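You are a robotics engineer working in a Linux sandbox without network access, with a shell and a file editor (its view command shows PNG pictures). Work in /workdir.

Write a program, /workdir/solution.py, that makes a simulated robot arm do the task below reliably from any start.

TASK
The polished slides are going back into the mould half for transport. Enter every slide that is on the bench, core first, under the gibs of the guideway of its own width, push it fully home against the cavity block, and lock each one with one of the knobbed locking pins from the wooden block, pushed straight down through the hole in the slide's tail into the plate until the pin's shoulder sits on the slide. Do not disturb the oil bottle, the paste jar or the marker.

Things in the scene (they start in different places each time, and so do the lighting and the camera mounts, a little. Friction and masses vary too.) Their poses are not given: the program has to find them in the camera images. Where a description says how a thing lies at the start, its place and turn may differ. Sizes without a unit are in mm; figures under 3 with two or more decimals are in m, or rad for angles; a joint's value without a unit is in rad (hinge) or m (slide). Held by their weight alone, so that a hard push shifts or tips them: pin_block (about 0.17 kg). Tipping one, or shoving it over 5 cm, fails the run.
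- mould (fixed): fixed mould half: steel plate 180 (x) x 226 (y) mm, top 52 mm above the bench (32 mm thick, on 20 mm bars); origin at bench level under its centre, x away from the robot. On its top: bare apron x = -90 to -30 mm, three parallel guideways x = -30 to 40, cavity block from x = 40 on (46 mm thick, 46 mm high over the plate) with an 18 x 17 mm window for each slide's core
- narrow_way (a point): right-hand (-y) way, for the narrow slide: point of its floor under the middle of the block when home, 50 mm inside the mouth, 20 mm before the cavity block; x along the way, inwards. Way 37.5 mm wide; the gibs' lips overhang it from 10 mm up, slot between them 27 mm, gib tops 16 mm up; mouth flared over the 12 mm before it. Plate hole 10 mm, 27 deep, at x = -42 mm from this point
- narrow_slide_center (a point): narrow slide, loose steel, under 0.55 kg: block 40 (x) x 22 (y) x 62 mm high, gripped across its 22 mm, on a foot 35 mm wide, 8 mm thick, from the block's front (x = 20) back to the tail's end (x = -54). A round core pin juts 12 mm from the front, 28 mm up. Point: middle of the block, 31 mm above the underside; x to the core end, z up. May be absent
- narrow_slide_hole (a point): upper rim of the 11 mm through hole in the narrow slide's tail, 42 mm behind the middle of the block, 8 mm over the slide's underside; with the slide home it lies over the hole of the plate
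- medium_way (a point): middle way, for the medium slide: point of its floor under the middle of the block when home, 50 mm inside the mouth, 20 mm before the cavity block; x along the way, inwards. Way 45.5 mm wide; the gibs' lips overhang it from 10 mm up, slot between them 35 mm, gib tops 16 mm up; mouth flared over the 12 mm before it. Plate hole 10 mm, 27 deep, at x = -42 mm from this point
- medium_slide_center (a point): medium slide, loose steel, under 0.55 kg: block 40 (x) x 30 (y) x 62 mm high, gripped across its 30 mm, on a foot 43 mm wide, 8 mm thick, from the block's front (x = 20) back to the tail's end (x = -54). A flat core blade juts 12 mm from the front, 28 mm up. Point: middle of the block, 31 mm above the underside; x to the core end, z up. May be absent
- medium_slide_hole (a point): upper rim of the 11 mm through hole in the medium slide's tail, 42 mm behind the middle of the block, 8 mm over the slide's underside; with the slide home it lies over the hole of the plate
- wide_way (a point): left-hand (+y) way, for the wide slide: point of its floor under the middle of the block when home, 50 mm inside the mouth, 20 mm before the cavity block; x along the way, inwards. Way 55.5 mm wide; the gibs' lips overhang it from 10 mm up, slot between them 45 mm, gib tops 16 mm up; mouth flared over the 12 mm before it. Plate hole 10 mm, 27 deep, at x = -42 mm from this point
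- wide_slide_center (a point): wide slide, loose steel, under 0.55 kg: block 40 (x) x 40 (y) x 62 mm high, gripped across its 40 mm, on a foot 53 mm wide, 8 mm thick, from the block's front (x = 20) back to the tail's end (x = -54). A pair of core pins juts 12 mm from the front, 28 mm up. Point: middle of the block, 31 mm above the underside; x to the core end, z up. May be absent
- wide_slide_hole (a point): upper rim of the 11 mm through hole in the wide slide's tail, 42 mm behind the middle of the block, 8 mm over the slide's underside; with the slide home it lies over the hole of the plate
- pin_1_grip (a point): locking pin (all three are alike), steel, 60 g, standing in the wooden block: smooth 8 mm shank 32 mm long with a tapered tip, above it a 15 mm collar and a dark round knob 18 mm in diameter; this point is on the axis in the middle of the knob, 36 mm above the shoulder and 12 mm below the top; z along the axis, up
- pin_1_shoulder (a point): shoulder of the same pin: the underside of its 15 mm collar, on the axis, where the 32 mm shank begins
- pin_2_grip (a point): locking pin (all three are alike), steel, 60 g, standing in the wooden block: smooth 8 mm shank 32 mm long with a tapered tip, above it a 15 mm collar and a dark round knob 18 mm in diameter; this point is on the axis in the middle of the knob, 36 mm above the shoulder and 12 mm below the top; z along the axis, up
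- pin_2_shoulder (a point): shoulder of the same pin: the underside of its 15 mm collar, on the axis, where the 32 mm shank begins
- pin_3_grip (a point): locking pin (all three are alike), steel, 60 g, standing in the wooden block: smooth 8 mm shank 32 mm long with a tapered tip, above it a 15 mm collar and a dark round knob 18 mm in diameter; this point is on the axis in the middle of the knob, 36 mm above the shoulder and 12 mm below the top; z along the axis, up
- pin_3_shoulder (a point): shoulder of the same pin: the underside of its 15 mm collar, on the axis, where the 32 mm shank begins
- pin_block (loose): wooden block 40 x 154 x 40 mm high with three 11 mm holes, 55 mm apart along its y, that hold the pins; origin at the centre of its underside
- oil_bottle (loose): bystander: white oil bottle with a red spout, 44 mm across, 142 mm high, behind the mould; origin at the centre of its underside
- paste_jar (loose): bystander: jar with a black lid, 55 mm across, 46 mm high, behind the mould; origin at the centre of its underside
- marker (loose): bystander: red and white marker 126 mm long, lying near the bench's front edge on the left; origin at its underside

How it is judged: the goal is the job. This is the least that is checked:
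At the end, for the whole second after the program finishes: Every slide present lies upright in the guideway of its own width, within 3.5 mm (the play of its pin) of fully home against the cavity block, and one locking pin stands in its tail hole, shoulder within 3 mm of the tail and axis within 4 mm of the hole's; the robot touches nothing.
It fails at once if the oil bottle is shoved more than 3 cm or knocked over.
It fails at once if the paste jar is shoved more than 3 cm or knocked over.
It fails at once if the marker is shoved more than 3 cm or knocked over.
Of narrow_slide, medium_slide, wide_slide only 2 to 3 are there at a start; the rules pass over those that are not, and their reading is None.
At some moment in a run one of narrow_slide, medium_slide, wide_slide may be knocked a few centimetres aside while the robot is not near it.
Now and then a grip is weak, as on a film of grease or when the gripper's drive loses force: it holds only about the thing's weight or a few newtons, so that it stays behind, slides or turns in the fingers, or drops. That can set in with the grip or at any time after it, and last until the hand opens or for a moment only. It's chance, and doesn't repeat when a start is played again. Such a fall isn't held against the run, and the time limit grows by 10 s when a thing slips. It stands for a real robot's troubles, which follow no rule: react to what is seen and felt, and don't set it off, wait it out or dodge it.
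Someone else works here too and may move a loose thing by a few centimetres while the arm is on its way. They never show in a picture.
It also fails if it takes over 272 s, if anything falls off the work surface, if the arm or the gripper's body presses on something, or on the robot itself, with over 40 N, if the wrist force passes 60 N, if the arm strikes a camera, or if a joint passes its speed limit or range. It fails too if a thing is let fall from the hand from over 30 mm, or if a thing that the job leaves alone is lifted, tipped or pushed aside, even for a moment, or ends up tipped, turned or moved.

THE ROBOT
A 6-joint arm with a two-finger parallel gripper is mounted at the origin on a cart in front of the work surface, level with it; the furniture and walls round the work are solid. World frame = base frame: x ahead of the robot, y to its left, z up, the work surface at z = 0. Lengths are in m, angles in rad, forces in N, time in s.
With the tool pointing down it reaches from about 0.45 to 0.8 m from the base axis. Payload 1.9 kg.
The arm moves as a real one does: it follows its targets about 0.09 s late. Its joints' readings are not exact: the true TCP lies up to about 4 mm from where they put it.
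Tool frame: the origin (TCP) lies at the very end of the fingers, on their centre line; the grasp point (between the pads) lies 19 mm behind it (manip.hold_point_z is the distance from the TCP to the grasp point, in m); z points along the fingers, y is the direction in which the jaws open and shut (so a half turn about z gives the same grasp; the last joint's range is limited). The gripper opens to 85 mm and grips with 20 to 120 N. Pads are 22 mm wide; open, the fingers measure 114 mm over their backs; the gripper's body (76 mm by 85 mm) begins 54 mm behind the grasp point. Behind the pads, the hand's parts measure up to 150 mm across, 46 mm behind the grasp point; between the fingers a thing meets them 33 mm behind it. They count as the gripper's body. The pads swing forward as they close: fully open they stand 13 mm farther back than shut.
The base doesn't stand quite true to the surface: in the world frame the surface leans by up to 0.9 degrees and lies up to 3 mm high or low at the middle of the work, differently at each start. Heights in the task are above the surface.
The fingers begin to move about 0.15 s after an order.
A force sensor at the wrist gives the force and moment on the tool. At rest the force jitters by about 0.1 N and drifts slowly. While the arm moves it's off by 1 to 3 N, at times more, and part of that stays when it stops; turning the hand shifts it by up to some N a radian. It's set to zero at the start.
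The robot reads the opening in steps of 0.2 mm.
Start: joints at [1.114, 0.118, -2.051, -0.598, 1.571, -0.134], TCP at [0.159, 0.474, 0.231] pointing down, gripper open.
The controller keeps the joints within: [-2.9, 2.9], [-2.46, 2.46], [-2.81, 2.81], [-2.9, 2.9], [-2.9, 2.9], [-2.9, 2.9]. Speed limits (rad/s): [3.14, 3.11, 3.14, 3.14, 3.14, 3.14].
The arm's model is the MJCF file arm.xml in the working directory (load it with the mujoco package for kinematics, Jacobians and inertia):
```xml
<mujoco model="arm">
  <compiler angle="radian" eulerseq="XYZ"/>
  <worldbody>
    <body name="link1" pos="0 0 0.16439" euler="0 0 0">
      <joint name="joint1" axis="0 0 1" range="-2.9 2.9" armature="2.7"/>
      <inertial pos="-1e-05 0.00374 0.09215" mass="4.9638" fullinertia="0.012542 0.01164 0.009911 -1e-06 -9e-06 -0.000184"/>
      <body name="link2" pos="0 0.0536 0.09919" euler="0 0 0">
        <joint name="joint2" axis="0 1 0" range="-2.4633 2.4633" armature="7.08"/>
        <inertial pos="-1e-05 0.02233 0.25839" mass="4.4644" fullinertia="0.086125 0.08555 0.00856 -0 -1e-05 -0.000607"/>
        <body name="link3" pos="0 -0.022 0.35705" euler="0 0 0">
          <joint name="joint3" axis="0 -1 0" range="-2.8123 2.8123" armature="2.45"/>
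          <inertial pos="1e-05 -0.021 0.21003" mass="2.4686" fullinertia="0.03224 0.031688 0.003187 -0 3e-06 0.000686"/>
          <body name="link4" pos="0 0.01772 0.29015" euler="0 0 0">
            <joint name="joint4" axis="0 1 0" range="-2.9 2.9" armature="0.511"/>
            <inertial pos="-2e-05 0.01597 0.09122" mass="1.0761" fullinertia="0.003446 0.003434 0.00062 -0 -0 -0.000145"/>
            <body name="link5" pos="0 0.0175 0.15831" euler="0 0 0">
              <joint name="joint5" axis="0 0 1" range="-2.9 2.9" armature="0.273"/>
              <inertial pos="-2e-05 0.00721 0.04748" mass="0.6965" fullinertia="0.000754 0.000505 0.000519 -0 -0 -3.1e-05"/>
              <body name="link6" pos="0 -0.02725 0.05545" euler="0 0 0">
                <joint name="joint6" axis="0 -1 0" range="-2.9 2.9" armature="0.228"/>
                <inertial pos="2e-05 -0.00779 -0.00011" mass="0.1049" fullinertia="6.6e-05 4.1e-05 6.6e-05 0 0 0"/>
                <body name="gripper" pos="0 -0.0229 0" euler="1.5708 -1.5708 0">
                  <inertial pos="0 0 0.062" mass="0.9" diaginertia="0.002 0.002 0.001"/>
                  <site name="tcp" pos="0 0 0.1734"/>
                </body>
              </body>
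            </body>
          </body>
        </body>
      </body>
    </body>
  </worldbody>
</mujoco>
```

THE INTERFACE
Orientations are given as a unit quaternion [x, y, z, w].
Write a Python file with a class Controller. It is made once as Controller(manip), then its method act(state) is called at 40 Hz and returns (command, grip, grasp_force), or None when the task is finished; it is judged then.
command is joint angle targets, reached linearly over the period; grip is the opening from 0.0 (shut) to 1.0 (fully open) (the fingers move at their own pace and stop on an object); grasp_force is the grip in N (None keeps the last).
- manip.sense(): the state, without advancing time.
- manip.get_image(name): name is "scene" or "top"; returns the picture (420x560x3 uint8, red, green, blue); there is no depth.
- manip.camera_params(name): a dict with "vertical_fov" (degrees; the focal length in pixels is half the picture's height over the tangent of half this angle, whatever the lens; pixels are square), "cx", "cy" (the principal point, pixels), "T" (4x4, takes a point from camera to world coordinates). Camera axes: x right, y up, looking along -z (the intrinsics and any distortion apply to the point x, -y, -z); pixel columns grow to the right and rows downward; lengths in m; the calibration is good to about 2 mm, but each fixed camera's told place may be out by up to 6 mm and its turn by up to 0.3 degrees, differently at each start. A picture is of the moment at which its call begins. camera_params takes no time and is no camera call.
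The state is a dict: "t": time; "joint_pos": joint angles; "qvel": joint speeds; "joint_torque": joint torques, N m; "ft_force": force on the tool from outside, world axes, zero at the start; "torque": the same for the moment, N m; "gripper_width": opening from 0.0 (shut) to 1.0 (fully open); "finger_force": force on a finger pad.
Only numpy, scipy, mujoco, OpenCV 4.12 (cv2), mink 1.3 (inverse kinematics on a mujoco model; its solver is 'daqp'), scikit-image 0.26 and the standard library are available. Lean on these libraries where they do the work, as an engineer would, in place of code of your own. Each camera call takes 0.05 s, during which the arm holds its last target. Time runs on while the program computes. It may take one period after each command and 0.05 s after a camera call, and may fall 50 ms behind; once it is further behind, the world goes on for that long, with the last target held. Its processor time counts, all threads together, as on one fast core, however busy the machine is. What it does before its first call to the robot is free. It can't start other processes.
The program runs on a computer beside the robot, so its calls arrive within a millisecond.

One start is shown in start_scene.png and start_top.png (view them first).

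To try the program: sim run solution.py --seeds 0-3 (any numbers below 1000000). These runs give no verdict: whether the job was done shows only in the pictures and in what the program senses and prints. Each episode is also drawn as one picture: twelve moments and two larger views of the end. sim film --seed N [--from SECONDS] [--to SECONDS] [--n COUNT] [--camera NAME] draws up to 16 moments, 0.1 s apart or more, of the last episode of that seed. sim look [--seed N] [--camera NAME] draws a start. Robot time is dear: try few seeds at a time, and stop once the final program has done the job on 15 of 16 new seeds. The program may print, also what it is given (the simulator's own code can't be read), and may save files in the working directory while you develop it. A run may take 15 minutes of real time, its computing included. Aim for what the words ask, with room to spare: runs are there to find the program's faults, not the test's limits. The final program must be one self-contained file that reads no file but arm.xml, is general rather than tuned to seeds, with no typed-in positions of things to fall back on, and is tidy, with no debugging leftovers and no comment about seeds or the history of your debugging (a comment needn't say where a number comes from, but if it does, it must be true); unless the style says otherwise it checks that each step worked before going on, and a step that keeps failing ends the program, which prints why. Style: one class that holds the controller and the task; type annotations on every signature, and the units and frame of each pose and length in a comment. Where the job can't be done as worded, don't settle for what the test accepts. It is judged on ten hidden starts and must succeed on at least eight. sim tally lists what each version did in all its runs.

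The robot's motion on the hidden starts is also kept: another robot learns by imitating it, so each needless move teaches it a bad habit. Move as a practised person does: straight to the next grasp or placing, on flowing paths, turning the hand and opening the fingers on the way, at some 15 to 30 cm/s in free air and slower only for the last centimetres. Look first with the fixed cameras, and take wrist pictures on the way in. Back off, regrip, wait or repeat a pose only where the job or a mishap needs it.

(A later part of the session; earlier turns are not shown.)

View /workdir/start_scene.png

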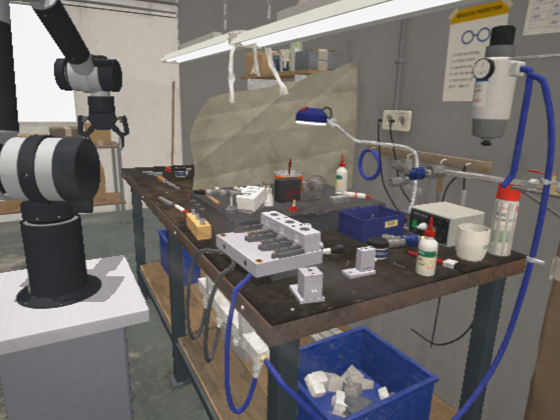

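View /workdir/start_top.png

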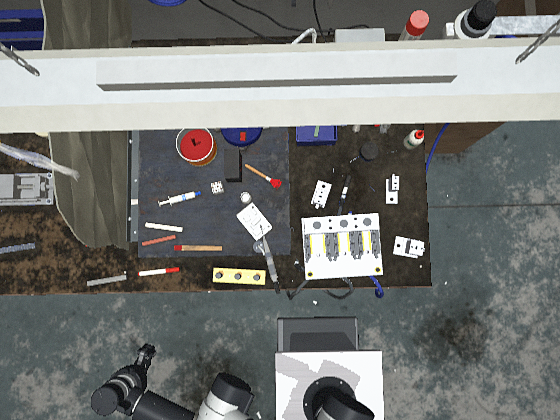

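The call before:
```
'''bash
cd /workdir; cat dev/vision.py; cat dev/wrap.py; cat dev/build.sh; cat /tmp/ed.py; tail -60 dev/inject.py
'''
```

```text
    # ------------------------------------------------------------------ shapes

    @staticmethod
    def _box(x0: float, x1: float, y0: float, y1: float) -> Array:
        """Outline of a rectangle, mm."""
        return np.array([(x0, y0), (x1, y0), (x1, y1), (x0, y1)], float)

    @staticmethod
    def _disc(x: float, y: float, diameter: float, corners: int = 4) -> Array:
        """Outline of a polygon with the area of a circle, mm."""
        step = 2 * np.pi / corners
        angle = step * (np.arange(corners) + 0.5)
        radius = diameter / 2 * np.sqrt(step / np.sin(step))
        return np.c_[x + radius * np.cos(angle), y + radius * np.sin(angle)]

    @staticmethod
    def _prism(outline: Array, z0: float, z1: float, tone: int = BRIGHT) -> list[Part]:
        """Lid and walls over a convex outline from z0 to z1 (mm); only the lid if z0 == z1."""
        n = len(outline)
        parts = [(tone, [np.c_[outline[[i, i + 1, n - 2 - i, n - 1 - i]], np.full(4, z1)]
                         for i in range(n // 2 - 1)])]
        if z1 > z0:
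            parts += [(max(tone, SHADED), [np.array([[*a, z0], [*b, z0], [*b, z1], [*a, z1]])])
                      for a, b in zip(outline, np.roll(outline, -1, axis=0))]
        return parts

    @staticmethod
    def _shape(parts: list[Part]) -> Shape:
        """Pack parts, listed from the foremost to the hindmost, for drawing."""
        quads = 1e-3 * np.array([quad for _, group in parts for quad in group])
        table = np.repeat(np.eye(len(parts), dtype=np.float32), [len(g) for _, g in parts], axis=1)
        return quads, table, np.array([tone for tone, _ in parts])

    def _slide_shape(self, name: str, in_way: bool) -> Shape:
        """A slide; in its way, the gibs hide the foot's edges and steel shows through the hole."""
        half = 500 * WIDTH[name]
        parts: list[Part] = []
        for mark in (self._disc(14, 0, 5), self._disc(-14, 0, 5), self._box(-3.5, 1.5, -4, 4)):
            parts += self._prism(mark, 62, 62, DARK)
        parts += self._prism(self._box(-20, 20, -half, half), 8, 62)
        if in_way:
            return self._shape(parts + self._prism(self._box(-50, 20, -half - 2, half + 2), 8, 8))
        parts += self._prism(self._box(20, 32, -5, 5), 31, 31)
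        parts += self._prism(self._disc(-42, 0, 11), 8, 8, DARK)
        parts += self._prism(self._box(-54, 20, -half - 6.5, half + 6.5), 0, 8)
        return self._shape(parts)

    def _mould_shape(self) -> Shape:
        parts: list[Part] = []
        for y in WAY_Y.values():
            parts += self._prism(self._disc(63, 1e3 * y, 24, 6), 98, 98, DARK)
        parts += self._prism(self._box(40, 86, -108, 108), 52, 98)
        slots = [1e3 * (WAY_Y[n] + side * (WIDTH[n] + 0.005) / 2) for n in WAY_Y for side in (-1, 1)]
        for y0, y1 in np.reshape([-109, *slots, 109], (-1, 2)):
            parts += self._prism(self._box(-31, 40, y0, y1), 52, 68, DARK)
        for y0, y1 in np.reshape(slots, (-1, 2)):       # brass wear strips
            parts += self._prism(self._box(-17, 40, y0 - 5, y0 + 6), 52, 52, DARK)
            parts += self._prism(self._box(-17, 40, y1 - 6, y1 + 5), 52, 52, DARK)
        for y in (-99, 99):                             # guide bushes
            parts += self._prism(self._disc(-76, y, 18), 52, 52, DARK)
        parts += self._prism(self._box(-90, 90, -113, 113), 20, 52)
        return self._shape(parts)

    def _pin_parts(self, y: float, z: float) -> list[Part]:
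        """An upright pin with its shoulder at (0, y, z), mm."""
        walls = self._prism(self._disc(0, y, 18, 6), z + 24, z + 48, DARK)
        walls += self._prism(self._disc(0, y, 14), z, z + 24, DARK)[1:]
        return [(DARK, [quad for _, group in walls for quad in group])]

    def _loose_shape(self, name: str) -> Shape:
        """A slide, or the wooden block with the pins that are still in it."""
        if name != "block":
            return self.shapes[name]
        parts = [part for y in self.pins for part in self._pin_parts(1e3 * y, 40)]
        return self._shape(parts + self._prism(self._box(-20, 20, -77, 77), 0, 40))

    # ------------------------------------------------------------------ seeing

    @staticmethod
    def _place(pose: Array, points: Array | Sequence[float]) -> Array:
        """Points (m) from the frame of a pose to the frame that the pose is given in."""
        c, s = np.cos(pose[3]), np.sin(pose[3])
        return np.asarray(points) @ np.array([[c, s, 0], [-s, c, 0], [0, 0, 1]]) + pose[:3]

    @staticmethod
    def _heading(pose: Array) -> Array:
        """Unit vector along the x axis of a pose."""
        return np.array([np.cos(pose[3]), np.sin(pose[3]), 0.0])

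    def _way_pose(self, name: str, x: float) -> Array:
        """Pose of a slide in line with its way, the middle of its block at x (m, mould frame)."""
        mould = self.poses["mould"]
        return np.r_[self._place(mould, (x, WAY_Y[name], PLATE_TOP)), mould[3]]

    def _knob(self, name: str) -> Array:
        """Top of the pin in a locked slide (m, seen frame)."""
        return self._place(self._way_pose(name, HOME_X), (HOLE_X, 0, TAIL_TOP + PIN_TOP))

    def _in_mould(self, pose: Array) -> tuple[float, float, float]:
        """x, y (m) and yaw (rad) of a pose in the mould frame."""
        mould = self.poses["mould"]
        x, y, _ = self._place(np.r_[0, 0, 0, -mould[3]], pose[:3] - mould[:3])
        return x, y, (pose[3] - mould[3] + np.pi) % (2 * np.pi) - np.pi

    def _project(self, camera: str, points: Array) -> Array:
        """Pixel column and row of points (m, seen frame)."""
        to_world, focal, centre = self.cameras[camera]
        local = (points - to_world[:3, 3]) @ to_world[:3, :3]
        return centre + focal * local[..., :2] / local[..., 2:] * (-1, 1)

    def _window(self, camera: str, shape: Shape, pose: Array, pad: int) -> Array:
        """Columns and rows (2 x h x w) of the pixels round a shape."""
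        corners = self._project(camera, self._place(pose, shape[0])).reshape(-1, 2)
        low, high = corners.min(0).astype(int) - pad, corners.max(0).astype(int) + pad + 2
        return np.mgrid[low[1]:high[1], low[0]:high[0]][::-1]

    def _draw(self, camera: str, shape: Shape, pose: Array, pixels: Array) -> Array:
        """Share of each pixel (2 x n) that each part of the shape covers (parts x n)."""
        corners = self._project(camera, self._place(pose, shape[0]))
        edges = np.roll(corners, -1, axis=1) - corners
        facing = edges[:, 0, 0] * edges[:, 1, 1] < edges[:, 0, 1] * edges[:, 1, 0]
        corners, edges = corners[facing], edges[facing]
        normals = edges[..., ::-1] * (1, -1) / (BLUR * np.linalg.norm(edges, axis=-1, keepdims=True))
        depth = normals.astype(np.float32) @ pixels.astype(np.float32)
        depth += (0.5 - (normals * corners).sum(-1, keepdims=True)).astype(np.float32)
        np.clip(depth, 0, 1, out=depth)
        cover = (depth[:, :2] + depth[:, 2:] - 1).clip(0).prod(axis=1)
        free = np.ones(pixels.shape[1], np.float32)
        for layer in cover:
            np.minimum(layer, free, out=layer)
            free -= layer
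        return shape[1][:, facing] @ cover

    def _silhouette(self, camera: str, shape: Shape, pose: Array, pad: int) -> Array:
        """Mask of the pixels that a shape covers, grown by pad pixels."""
        mask = np.zeros(PICTURE, np.uint8)
        for quad in self._project(camera, self._place(pose, shape[0])):
            cv2.fillConvexPoly(mask, quad.round().astype(np.int32), 1)
        return cv2.dilate(mask, np.ones((2 * pad + 1,) * 2)).astype(bool)

    @staticmethod
    def _steel(picture: Array) -> Array:
        """Bright where a picture shows steel, dark where it is dark or coloured; 0..1."""
        red, green, blue = cv2.split(picture)
        return cv2.GaussianBlur(cv2.min(cv2.min(red, green), blue) / np.float32(255), (3, 3), 0.55)

    @staticmethod
    def _wood(picture: Array) -> Array:
        """Bright where a picture shows wood, in light or in shade; 0..1."""
        red, green, blue = cv2.split(picture)
        warmth = np.minimum(cv2.subtract(cv2.min(red, cv2.add(green, 40)), blue), 60)
        return cv2.GaussianBlur(warmth / np.float32(66), (3, 3), 0.55)

    def _search(self, views: Sequence[View], shape: Shape, near: Array, radius: float,
                yaws: Iterable[float]) -> tuple[Array, float]:
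        """Best pose (seen frame) on a grid within radius (m) of near, and its evidence."""
        ticks = np.arange(-radius, radius + 1e-4, 0.003)
        grid = near[:3] + np.stack(np.broadcast_arrays(ticks[:, None], ticks, 0.0), axis=-1)
        layers = []
        for camera, image, background, usable in views:
            shifts = self._project(camera, grid) - self._project(camera, near[:3])
            size = np.linalg.norm(shape[0], axis=-1).max() / 0.0018
            pad = int(np.abs(shifts).max() + size) + 4
            corner = self._project(camera, near[:3]).astype(int) - pad
            crop = [cv2.warpAffine(a.astype(np.float32), np.c_[np.eye(2), -corner], (2 * pad,) * 2)
                    for a in (image, background, usable)]
            ranges = [(0.7 * crop[1] - 0.05, crop[1] + 0.08), (0.65, 1.0), (0.3, 0.8), (0.0, 0.45)]
            cost = [np.clip(np.maximum(lo - crop[0], crop[0] - hi) / 0.15, 0, 1) for lo, hi in ranges]
            gain = np.dstack([(cost[0] - c) * crop[2] for c in cost[1:]])
            layers.append((camera, gain, shifts - corner))
        best = near, -np.inf
        tones = np.float32(shape[2] == np.arange(3)[:, None])
        for yaw in yaws:
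            pose, total = np.r_[near[:3], yaw], 0.0
            for camera, gain, shifts in layers:
                window = self._window(camera, shape, pose, 0)
                template = tones @ self._draw(camera, shape, pose, window.reshape(2, -1))
                match = cv2.matchTemplate(gain, template.T.reshape(*window.shape[1:], 3).copy(),
                                          cv2.TM_CCORR)
                total = total + cv2.remap(match, np.float32(shifts + window[:, 0, 0]), None,
                                          cv2.INTER_LINEAR)
            if total.max() > best[1]:
                best = np.r_[grid.reshape(-1, 3)[total.argmax()], yaw], float(total.max())
        return best

    def _fit(self, views: Sequence[View], shape: Shape, pose: Array, rounds: int = 5,
             axes: Sequence[int] = (0, 1, 3)) -> tuple[Array, float, float]:
        """Refine the given axes of a pose (seen frame) by drawing the shape over the background.

        Each part's brightness is free within its tone.  Returns the pose, the evidence (about
        the number of pixels explained) and the share of what differs from the background
        round there that is explained.
        """
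        steps = np.diag([4e-4, 4e-4, 4e-4, 0.008])[list(axes)]
        low, high = np.array([(0.55, 1.0), (0.2, 0.95), (0.0, 0.5)])[shape[2]].T
        data = []
        for camera, image, background, usable in views:
            pixels = self._window(camera, shape, pose, 4).reshape(2, -1)
            pixels = pixels[:, (pixels >= 0).all(0) & (pixels.T < image.shape[::-1]).all(1)]
            pixels = pixels[:, usable[pixels[1], pixels[0]]]
            behind = background[pixels[1], pixels[0]]
            data.append((camera, pixels, behind, image[pixels[1], pixels[0]] - behind,
                         np.ones(len(behind), np.float32)))
        for remaining in range(rounds, -1, -1):
            normal, slope = 0.01 * np.eye(len(steps)), np.zeros(len(steps))
            before = after = 1e-6
            for camera, pixels, behind, change, weight in data:
                cover = self._draw(camera, shape, pose, pixels)
                gram = (cover * weight) @ cover.T + 0.05 * np.eye(len(cover))
                shade = np.linalg.solve(gram, (cover * weight) @ (change + cover.sum(0) * behind)
                                        + 0.025 * (low + high)).clip(low, high)
                paint = np.float32(shade[:, None] - behind)
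                error = change - (paint * cover).sum(0)
                weight[:] = 1 / (1 + (error / 0.2) ** 2)
                before += float((change ** 2 / (change ** 2 + 0.04)).sum())
                after += float((1 - weight).sum())
                if remaining:
                    rates = np.array([(paint * (self._draw(camera, shape, pose + step, pixels)
                                                - cover)).sum(0) for step in steps])
                    normal += (rates * weight) @ rates.T
                    slope += (rates * weight) @ error
            pose = pose + np.linalg.solve(normal, slope).clip(-8, 8) @ steps
        return pose, before - after, 1 - after / before

    def _under(self, pixel: Array, height: float) -> Array:
        """Pose (yaw 0) on the bench under what a top pixel shows at the given height (m)."""
        to_world, focal, centre = self.cameras["top"]
        ray = to_world[:3, :3] @ np.r_[(pixel - centre) / focal * (1, -1), -1]
        return np.r_[(to_world[:3, 3] + ray * (height - to_world[2, 3]) / ray[2])[:2], 0.0, 0.0]

    def _sector(self, radii: tuple[float, float], angles: tuple[float, float], z: float) -> Array:
        """Mask of the top picture for a ring sector round the base (m, rad) at height z (m)."""
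        angle = np.linspace(*angles, 20)
        arc = np.c_[np.cos(angle), np.sin(angle), 0 * angle]
        outline = self._project("top", np.r_[radii[0] * arc, radii[1] * arc[::-1]] + (0, 0, z))
        return cv2.fillPoly(np.zeros(PICTURE, np.uint8), [outline.astype(np.int32)], 1) > 0

    def _blobs(self, mask: Array, least: int, most: int, height: float) -> list[Array]:
        """Poses under the blobs of least..most pixels in a mask of the top picture, taken to lie
        at the given height (m); largest first."""
        closed = cv2.morphologyEx(mask.astype(np.uint8), cv2.MORPH_CLOSE, np.ones((3, 3)))
        _, _, stats, centres = cv2.connectedComponentsWithStats(closed)
        areas = stats[:, cv2.CC_STAT_AREA]
        return [self._under(centres[k], height) for k in 1 + np.argsort(-areas[1:])
                if least <= areas[k] <= most]

    def _find_bystanders(self, picture: Array) -> None:
        """Behind the mould, the jar shows as a bluish dark disc and the bottle as a red one."""
        red, green, blue = cv2.split(cv2.GaussianBlur(picture.astype(np.float32), (0, 0), 0.8))
        tint = (blue - red) / (blue + red + 10)
        tint = (tint - np.median(tint[self._sector((0.65, 0.8), (-0.35, 0.0), 0.0)])).clip(0, 0.05)
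        lid, cap = tint * (green < 100), ((red - green) / (red + green + 10)).clip(0.1, 0.5)
        # What shows, its diameter and height; the thing's radius and height (m).
        for image, size, z, radius, top in ((lid, 0.057, 0.035, 0.029, 0.046),
                                            (cap, 0.026, 0.115, 0.025, 0.142)):
            pixels = size / 2 / 0.003
            ticks = np.arange(-round(pixels) - 4, round(pixels) + 5)
< truncated lines 258-330 >
...ame], near, 0.024,
                                      np.arange(0, 2 * np.pi, np.pi / 10)) for name in WIDTH]
                best = int(np.argmax([evidence for _, evidence, _ in rivals]))
                fits.append((*rivals[best], list(WIDTH)[best]))
        self.background = image.copy()
        self.dbg([(f[3], round(f[1]), round(f[2], 2)) for f in fits])
        for k in np.argsort([-share for _, _, share, _ in fits]):
            pose, evidence, share, name = fits[k]
            if evidence > 90 and share > 0.4 and name not in self.loose:
                self.poses[name] = pose
                self.loose.append(name)
                covered = self._silhouette("top", self.shapes[name], pose, 2) & bench
                ring = self._silhouette("top", self.shapes[name], pose, 6) & bench & ~covered
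                self.background[covered] = np.median(image[ring])
        if len(self.loose) < 2:
            raise RuntimeError(f"only {len(self.loose)} of the slides can be seen")
        self.pictures = dict.fromkeys([*self.loose, "block"], (picture, everywhere))

        # The scene camera errs independently: across its line of sight, meet it half way.
        image, mould = self._steel(side), self.poses["mould"]
        pose, _, share = self._fit([("scene", image, np.minimum(image, 0.3), everywhere)],
                                   self.shapes["mould"], mould, 8, (0, 2))
        sight = mould[:2] - self.cameras["scene"][0][:2, 3]
        across = np.array([sight[1], -sight[0]]) / np.linalg.norm(sight)
        if share > 0.4:
            self._learn(np.r_[across, 0, 0], across @ (pose - mould)[:2], 0.0045)
        self.dbg('survey', {k: v.round(3) for k, v in self.poses.items()}, 'scene', (pose - mould) * 1e3, self.offset * 1e3)

    def _has_moved(self, name: str, picture: Array) -> bool:
        """Whether a loose thing, as far as the arm leaves it in sight, differs from its picture."""
        _, now, _, usable = self._view(name, picture, self._uncovered(self.state["joint_pos"]))
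        _, before, _, usable = self._view(name, self.pictures[name][0], usable & self.pictures[name][1])
        shape = self._loose_shape(name)
        inside = self._silhouette("top", shape, self.poses[name], 0)
        around = self._silhouette("top", shape, self.poses[name], 5) & ~inside
        gone = inside & (before > 0.65) & (now < 0.3)
        come = around & (before < 0.3) & (now > 0.6)
        self.dbg('look', name, (inside & usable).sum(), (gone & usable).sum(), (come & usable).sum())
        return ((gone | come) & usable).sum() > 12

    def _follow(self, name: str, picture: Array) -> bool:
        """Take up the pose of a thing that may have been shifted a little from a top picture, just
        taken; false if that does not show it well."""
        shape, near = self._loose_shape(name), self.poses[name]
        usable = self._uncovered(self.state["joint_pos"])
        radius, yaws = (0.03, (-0.1, 0, 0.1)) if name == "block" else (0.075, np.arange(-3, 4) / 5)
        pose, _, share = self._match(self._view(name, picture, usable), shape, near, radius,
                                     near[3] + np.array(yaws))
        self.dbg('follow', name, (pose - near) * 1e3, share, usable[self._silhouette("top", shape, pose, 0)].mean())
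        if share < 0.6 or usable[self._silhouette("top", shape, pose, 0)].mean() < 0.3:
            return False
        self.poses[name] = pose
        self.pictures[name] = picture, usable
        self.unsure.discard(name)
        return True

    def _refresh(self) -> None:
        """Bring the poses of the loose things up to date, as far as they are in sight."""
        picture = self.manip.get_image("top")
        for name in self.loose or ["block"] * bool(self.pins):
            if name in self.unsure or name not in self.pictures or self._has_moved(name, picture):
                if not self._follow(name, picture):
                    self.unsure.add(name)

    def _next_pin(self) -> Array:
        """Shoulder (m, seen frame) of the next pin in the block; it may stand off its hole's centre."""
        block, (picture, usable) = self.poses["block"], self.pictures["block"]
        lid = self._shape(self._prism(self._box(-16, 16, -73, 73), 40, 40))
        usable = usable & self._silhouette("top", lid, block, 0)
        hole = np.r_[self._place(block, (0, self.pins[0], BLOCK_TOP)), 0]
        view = "top", self._wood(picture), np.full(PICTURE, 0.9, np.float32), usable
        pin = self._fit([view], self.shapes["pin"], hole, 3, (0, 1))[0]
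        self.dbg('knobfit', (pin - hole)[:2] * 1e3)
        return hole[:3] + (pin - hole)[:3].clip(-0.0015, 0.0015)

    def _find_again(self, name: str) -> Steps:
        """Get the arm out of the picture and find a loose thing near where it was."""
        near = self.poses[name]
        yield from self._make_way([near[:3]], 0.10)
        picture = self.manip.get_image("top")
        view = self._view(name, picture, self._uncovered(self.state["joint_pos"]))
        shape = self._loose_shape(name)
        if name == "block":
            fits = [self._match(view, shape, near, 0.07, near[3] + np.arange(-0.6, 0.61, 0.1))]
        else:
            fits = []
            fit = self._match(view, self.shapes[f"{name} in way"], self._way_pose(name, -0.02),
                              0.045, [self.poses["mould"][3]])
            self.dbg('inway', fit)
            if abs(self._in_mould(fit[0])[1] - WAY_Y[name]) < 0.003:
                fits.append(fit)
            for level in (0.0, PLATE_TOP, GIB_TOP, CAVITY_TOP):
                fit = self._match(view, shape, np.r_[near[:2], level, 0], 0.10,
                                  self.poses["mould"][3] + np.arange(0, 2 * np.pi, np.pi / 10))
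                self.dbg('level', fit, self._supports(fit[0]))
                if level in self._supports(fit[0]):
                    fits.append(fit)
                    if fit[2] > 0.65:
                        break
        self.dbg('again', fits)
        if not fits or max(share for _, _, share in fits) < 0.3:
            raise RuntimeError("it is not standing anywhere near")
        self.poses[name] = fits[int(np.argmax([evidence for _, evidence, _ in fits]))][0]
        self.pictures[name] = picture, view[3]
        self.unsure.discard(name)
        if name == "block":
            self.pins = [y for y in PIN_Y if self._knob_shows(view[1], self.poses[name], y)]

    def _knob_shows(self, wood: Array, block: Array, y: float) -> bool:
        """Whether a knob hides the wood over the block's hole at y (m, block frame)."""
        pin = np.r_[self._place(block, (0, y, BLOCK_TOP)), 0]
        self.dbg('knob', y, wood[self._silhouette("top", self.shapes["pin"], pin, 0)].mean())
        return wood[self._silhouette("top", self.shapes["pin"], pin, 0)].mean() < 0.62

    def _supports(self, pose: Array) -> tuple[float, ...]:
        """Heights (m) of the surfaces that a slide at this place could stand on."""
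        x, y, _ = self._in_mould(pose)
        if max(abs(x) - 0.09, abs(y) - 0.113) > 0:
            return (0.0,)
        return (CAVITY_TOP,) if x > 0.04 else (PLATE_TOP, GIB_TOP) if x > -0.045 else (PLATE_TOP,)

    def _inspect(self, picture: Array) -> None:
        """Check in a top picture, just taken, that the slides are home and their pins stand;
        what is not goes back on the list of things to do."""
        image, usable = self._steel(picture), self._uncovered(self.state["joint_pos"])
        for name in list(self.homed):
            home = self._way_pose(name, HOME_X)
            if name in self.locked:
                lid = self._shape(self._prism(self._disc(0, 0, 11, 6), 0, 0))
                before = self._steel(self.locked[name])
                knob = self._silhouette("top", lid, np.r_[self._knob(name), 0], 0)
                knob &= usable & (before > 0.6)
                self.dbg('inspect pin', name, knob.sum(), knob.any() and image[knob].sum() / before[knob].sum())
                if knob.sum() > 4 and image[knob].sum() > 0.85 * before[knob].sum():
                    print(f"no pin stands in the {name} slide")
                    del self.locked[name]
            elif usable[self._silhouette("top", self.shapes[name], home, 0)].all():
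                pose, evidence, _ = self._fit([("top", image, self.background, usable)],
                                              self.shapes[f"{name} in way"], home, 4, (0, 1))
                self.dbg('inspect', name, (np.array(self._in_mould(pose)[:2]) - (HOME_X, WAY_Y[name])) * 1e3, evidence, _)
                if evidence < 15 or self._in_mould(pose)[0] < HOME_X - 0.002:
                    print(f"the {name} slide is not home")
                    del self.homed[name]
                    self.loose.append(name)
                    self.unsure.add(name)


import pickle, time
np.set_printoptions(precision=3, suppress=True, linewidth=200, legacy='1.25')
_Base = Controller
class Controller(_Base):
    def dbg(s,*a):
        if a[0]=='look' and a[3]+a[4]<6 or a[0]=='inspect' and a[3]>45 or a[0]=='inspect pin' and (a[2]==0 or a[2]>4 and a[3]<.65) or a[0]=='follow' and a[1]=='block' and a[3]>.7 and abs(a[2][:2]).max()<2 or a[0]=='touch' and abs(a[1])<5 or a[0] in('survey','level','inway') or a[0]=='round' and a[1]>.75 or a[0]=='knobfit' and abs(a[1]).max()<1: return
        print('   [%.1f]'%s.state['t'],*[round(x,3) if isinstance(x,float) else x for x in a])
    def __init__(s, manip):
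        p={n:manip.camera_params(n) for n in('top','scene')}
        k='%06d'%int(1e6*p['top']['T'][0,3]); print('log',k)
        s.f=open('/workdir/logs/%s.pkl'%k,'wb'); pickle.dump(('cams',p),s.f)
        class M:
            hold_point_z=manip.hold_point_z
            def sense(_): return manip.sense()
            def camera_params(_,n): return manip.camera_params(n)
            def get_image(_,n):
                im=manip.get_image(n); pickle.dump(('pic',(s.state['t'],n,im,s.state,dict(s.poses))),s.f); return im
        super().__init__(M())
    def act(s,st):
        t0=time.process_time()
        try: r=super().act(st)
        except Exception:
            import traceback; print(traceback.format_exc()); r=None
        g=s.script; names=[]
        while g is not None and getattr(g,'gi_frame',None) is not None:
            names.append(g.gi_code.co_name[1:]); g=g.gi_yieldfrom
        pickle.dump(('log',dict(st,tcp=s.hand[:4].copy(),target=s.target[:4].copy(),tag='/'.join(names[1:]),opening=s.opening,cpu=time.process_time()-t0)),s.f); s.f.flush()
        return r
cd /workdir; cat dev/head.py dev/motion.py dev/vision.py dev/wrap.py > dev/trial.py
import re
class F:
    def __init__(s,p): s.p='/workdir/dev/'+p; s.s=open(s.p).read()
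    def r(s,a,b,n=1):
        assert s.s.count(a)>=1,a
        assert n==0 or s.s.count(a)==n,(a,s.s.count(a))
        s.s=s.s.replace(a,b)
    def fn(s,name,new):
        a=s.s.index('    def %s('%name); m=re.search(r'\n(    def |    @static|    # ----)',s.s[a+8:]); b=a+8+m.start()+1 if m else len(s.s)
        s.s=s.s[:a]+(new.strip('\n')+'\n\n' if new else '')+s.s[b:]
    def w(s): open(s.p,'w').write(s.s)
                knob = self._silhouette("top", lid, np.r_[self._knob(name), 0], 0)
                knob &= usable & (before > 0.6)
                self.dbg('inspect pin', name, knob.sum(), knob.any() and image[knob].sum() / before[knob].sum())
                if knob.sum() > 4 and image[knob].sum() > 0.85 * before[knob].sum():
                    print(f"no pin stands in the {name} slide")
                    del self.locked[name]
            elif usable[self._silhouette("top", self.shapes[name], home, 0)].all():
                pose, evidence, _ = self._fit([("top", image, self.background, usable)],
                                              self.shapes[f"{name} in way"], home, 4, (0, 1))
                self.dbg('inspect', name, (np.array(self._in_mould(pose)[:2]) - (HOME_X, WAY_Y[name])) * 1e3, evidence, _)
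                if evidence < 15 or self._in_mould(pose)[0] < HOME_X - 0.002:
                    print(f"the {name} slide is not home")
                    del self.homed[name]
                    self.loose.append(name)
                    self.unsure.add(name)


import pickle, time
np.set_printoptions(precision=3, suppress=True, linewidth=200, legacy='1.25')
_Base = Controller
class Controller(_Base):
    def dbg(s,*a):
        if a[0]=='look' and a[3]+a[4]<6 or a[0]=='inspect' and a[3]>45 or a[0]=='inspect pin' and (a[2]==0 or a[2]>4 and a[3]<.65) or a[0]=='follow' and a[1]=='block' and a[3]>.7 and abs(a[2][:2]).max()<2 or a[0]=='touch' and abs(a[1])<5 or a[0] in('survey','level','inway') or a[0]=='round' and a[1]>.75 or a[0]=='knobfit' and abs(a[1]).max()<1: return
        print('   [%.1f]'%s.state['t'],*[round(x,3) if isinstance(x,float) else x for x in a])
    def __init__(s, manip):
        p={n:manip.camera_params(n) for n in('top','scene')}
        k='%06d'%int(1e6*p['top']['T'][0,3]); print('log',k)
        s.f=open('/workdir/logs/%s.pkl'%k,'wb'); pickle.dump(('cams',p),s.f)
        class M:
            hold_point_z=manip.hold_point_z
            def sense(_): return manip.sense()
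            def camera_params(_,n): return manip.camera_params(n)
            def get_image(_,n):
                im=manip.get_image(n); pickle.dump(('pic',(s.state['t'],n,im,s.state,dict(s.poses))),s.f); return im
        super().__init__(M())
    def act(s,st):
        t0=time.process_time()
        try: r=super().act(st)
        except Exception:
            import traceback; print(traceback.format_exc()); r=None
        g=s.script; names=[]
        while g is not None and getattr(g,'gi_frame',None) is not None:
            names.append(g.gi_code.co_name[1:]); g=g.gi_yieldfrom
        pickle.dump(('log',dict(st,tcp=s.hand[:4].copy(),target=s.target[:4].copy(),tag='/'.join(names[1:]),opening=s.opening,cpu=time.process_time()-t0)),s.f); s.f.flush()
        return r

_Logged = Controller
class Controller(_Logged):
    n = 0; pin_done = False
    def _check_grip(s):
        # let the second slide go 18 mm over the apron, turned; let the first pin go just inside the block
        if s.held > .02 and len(s.homed) == 1 and s.n == 0 and s.target[2] < .128 and abs(s._in_mould(s.target[:4])[0] + .07) < .01 and abs(s._in_mould(s.target[:4])[1]) < .1:
            s.n = 1; s.opening = s.held + .02; s.held = 0.0; s.target[3] += .15
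            raise RuntimeError('INJECTED drop')
        if s.held > .02 and len(s.homed) == 0 and not hasattr(s, 'w') and s.poses[s.loose[0]] is not None and any(s.poses[n][2] > 0 and s._in_mould(s.poses[n])[0] > -.03 for n in s.loose):
            s.w = 1; raise RuntimeError('INJECTED stop in way')
        if s.held == KNOB and not s.pin_done and s.target[2] > s.taken_at[2] + .01:
            s.pin_done = True; s.opening = .04; s.held = 0.0
            raise RuntimeError('INJECTED pin stays')
        super()._check_grip()
```

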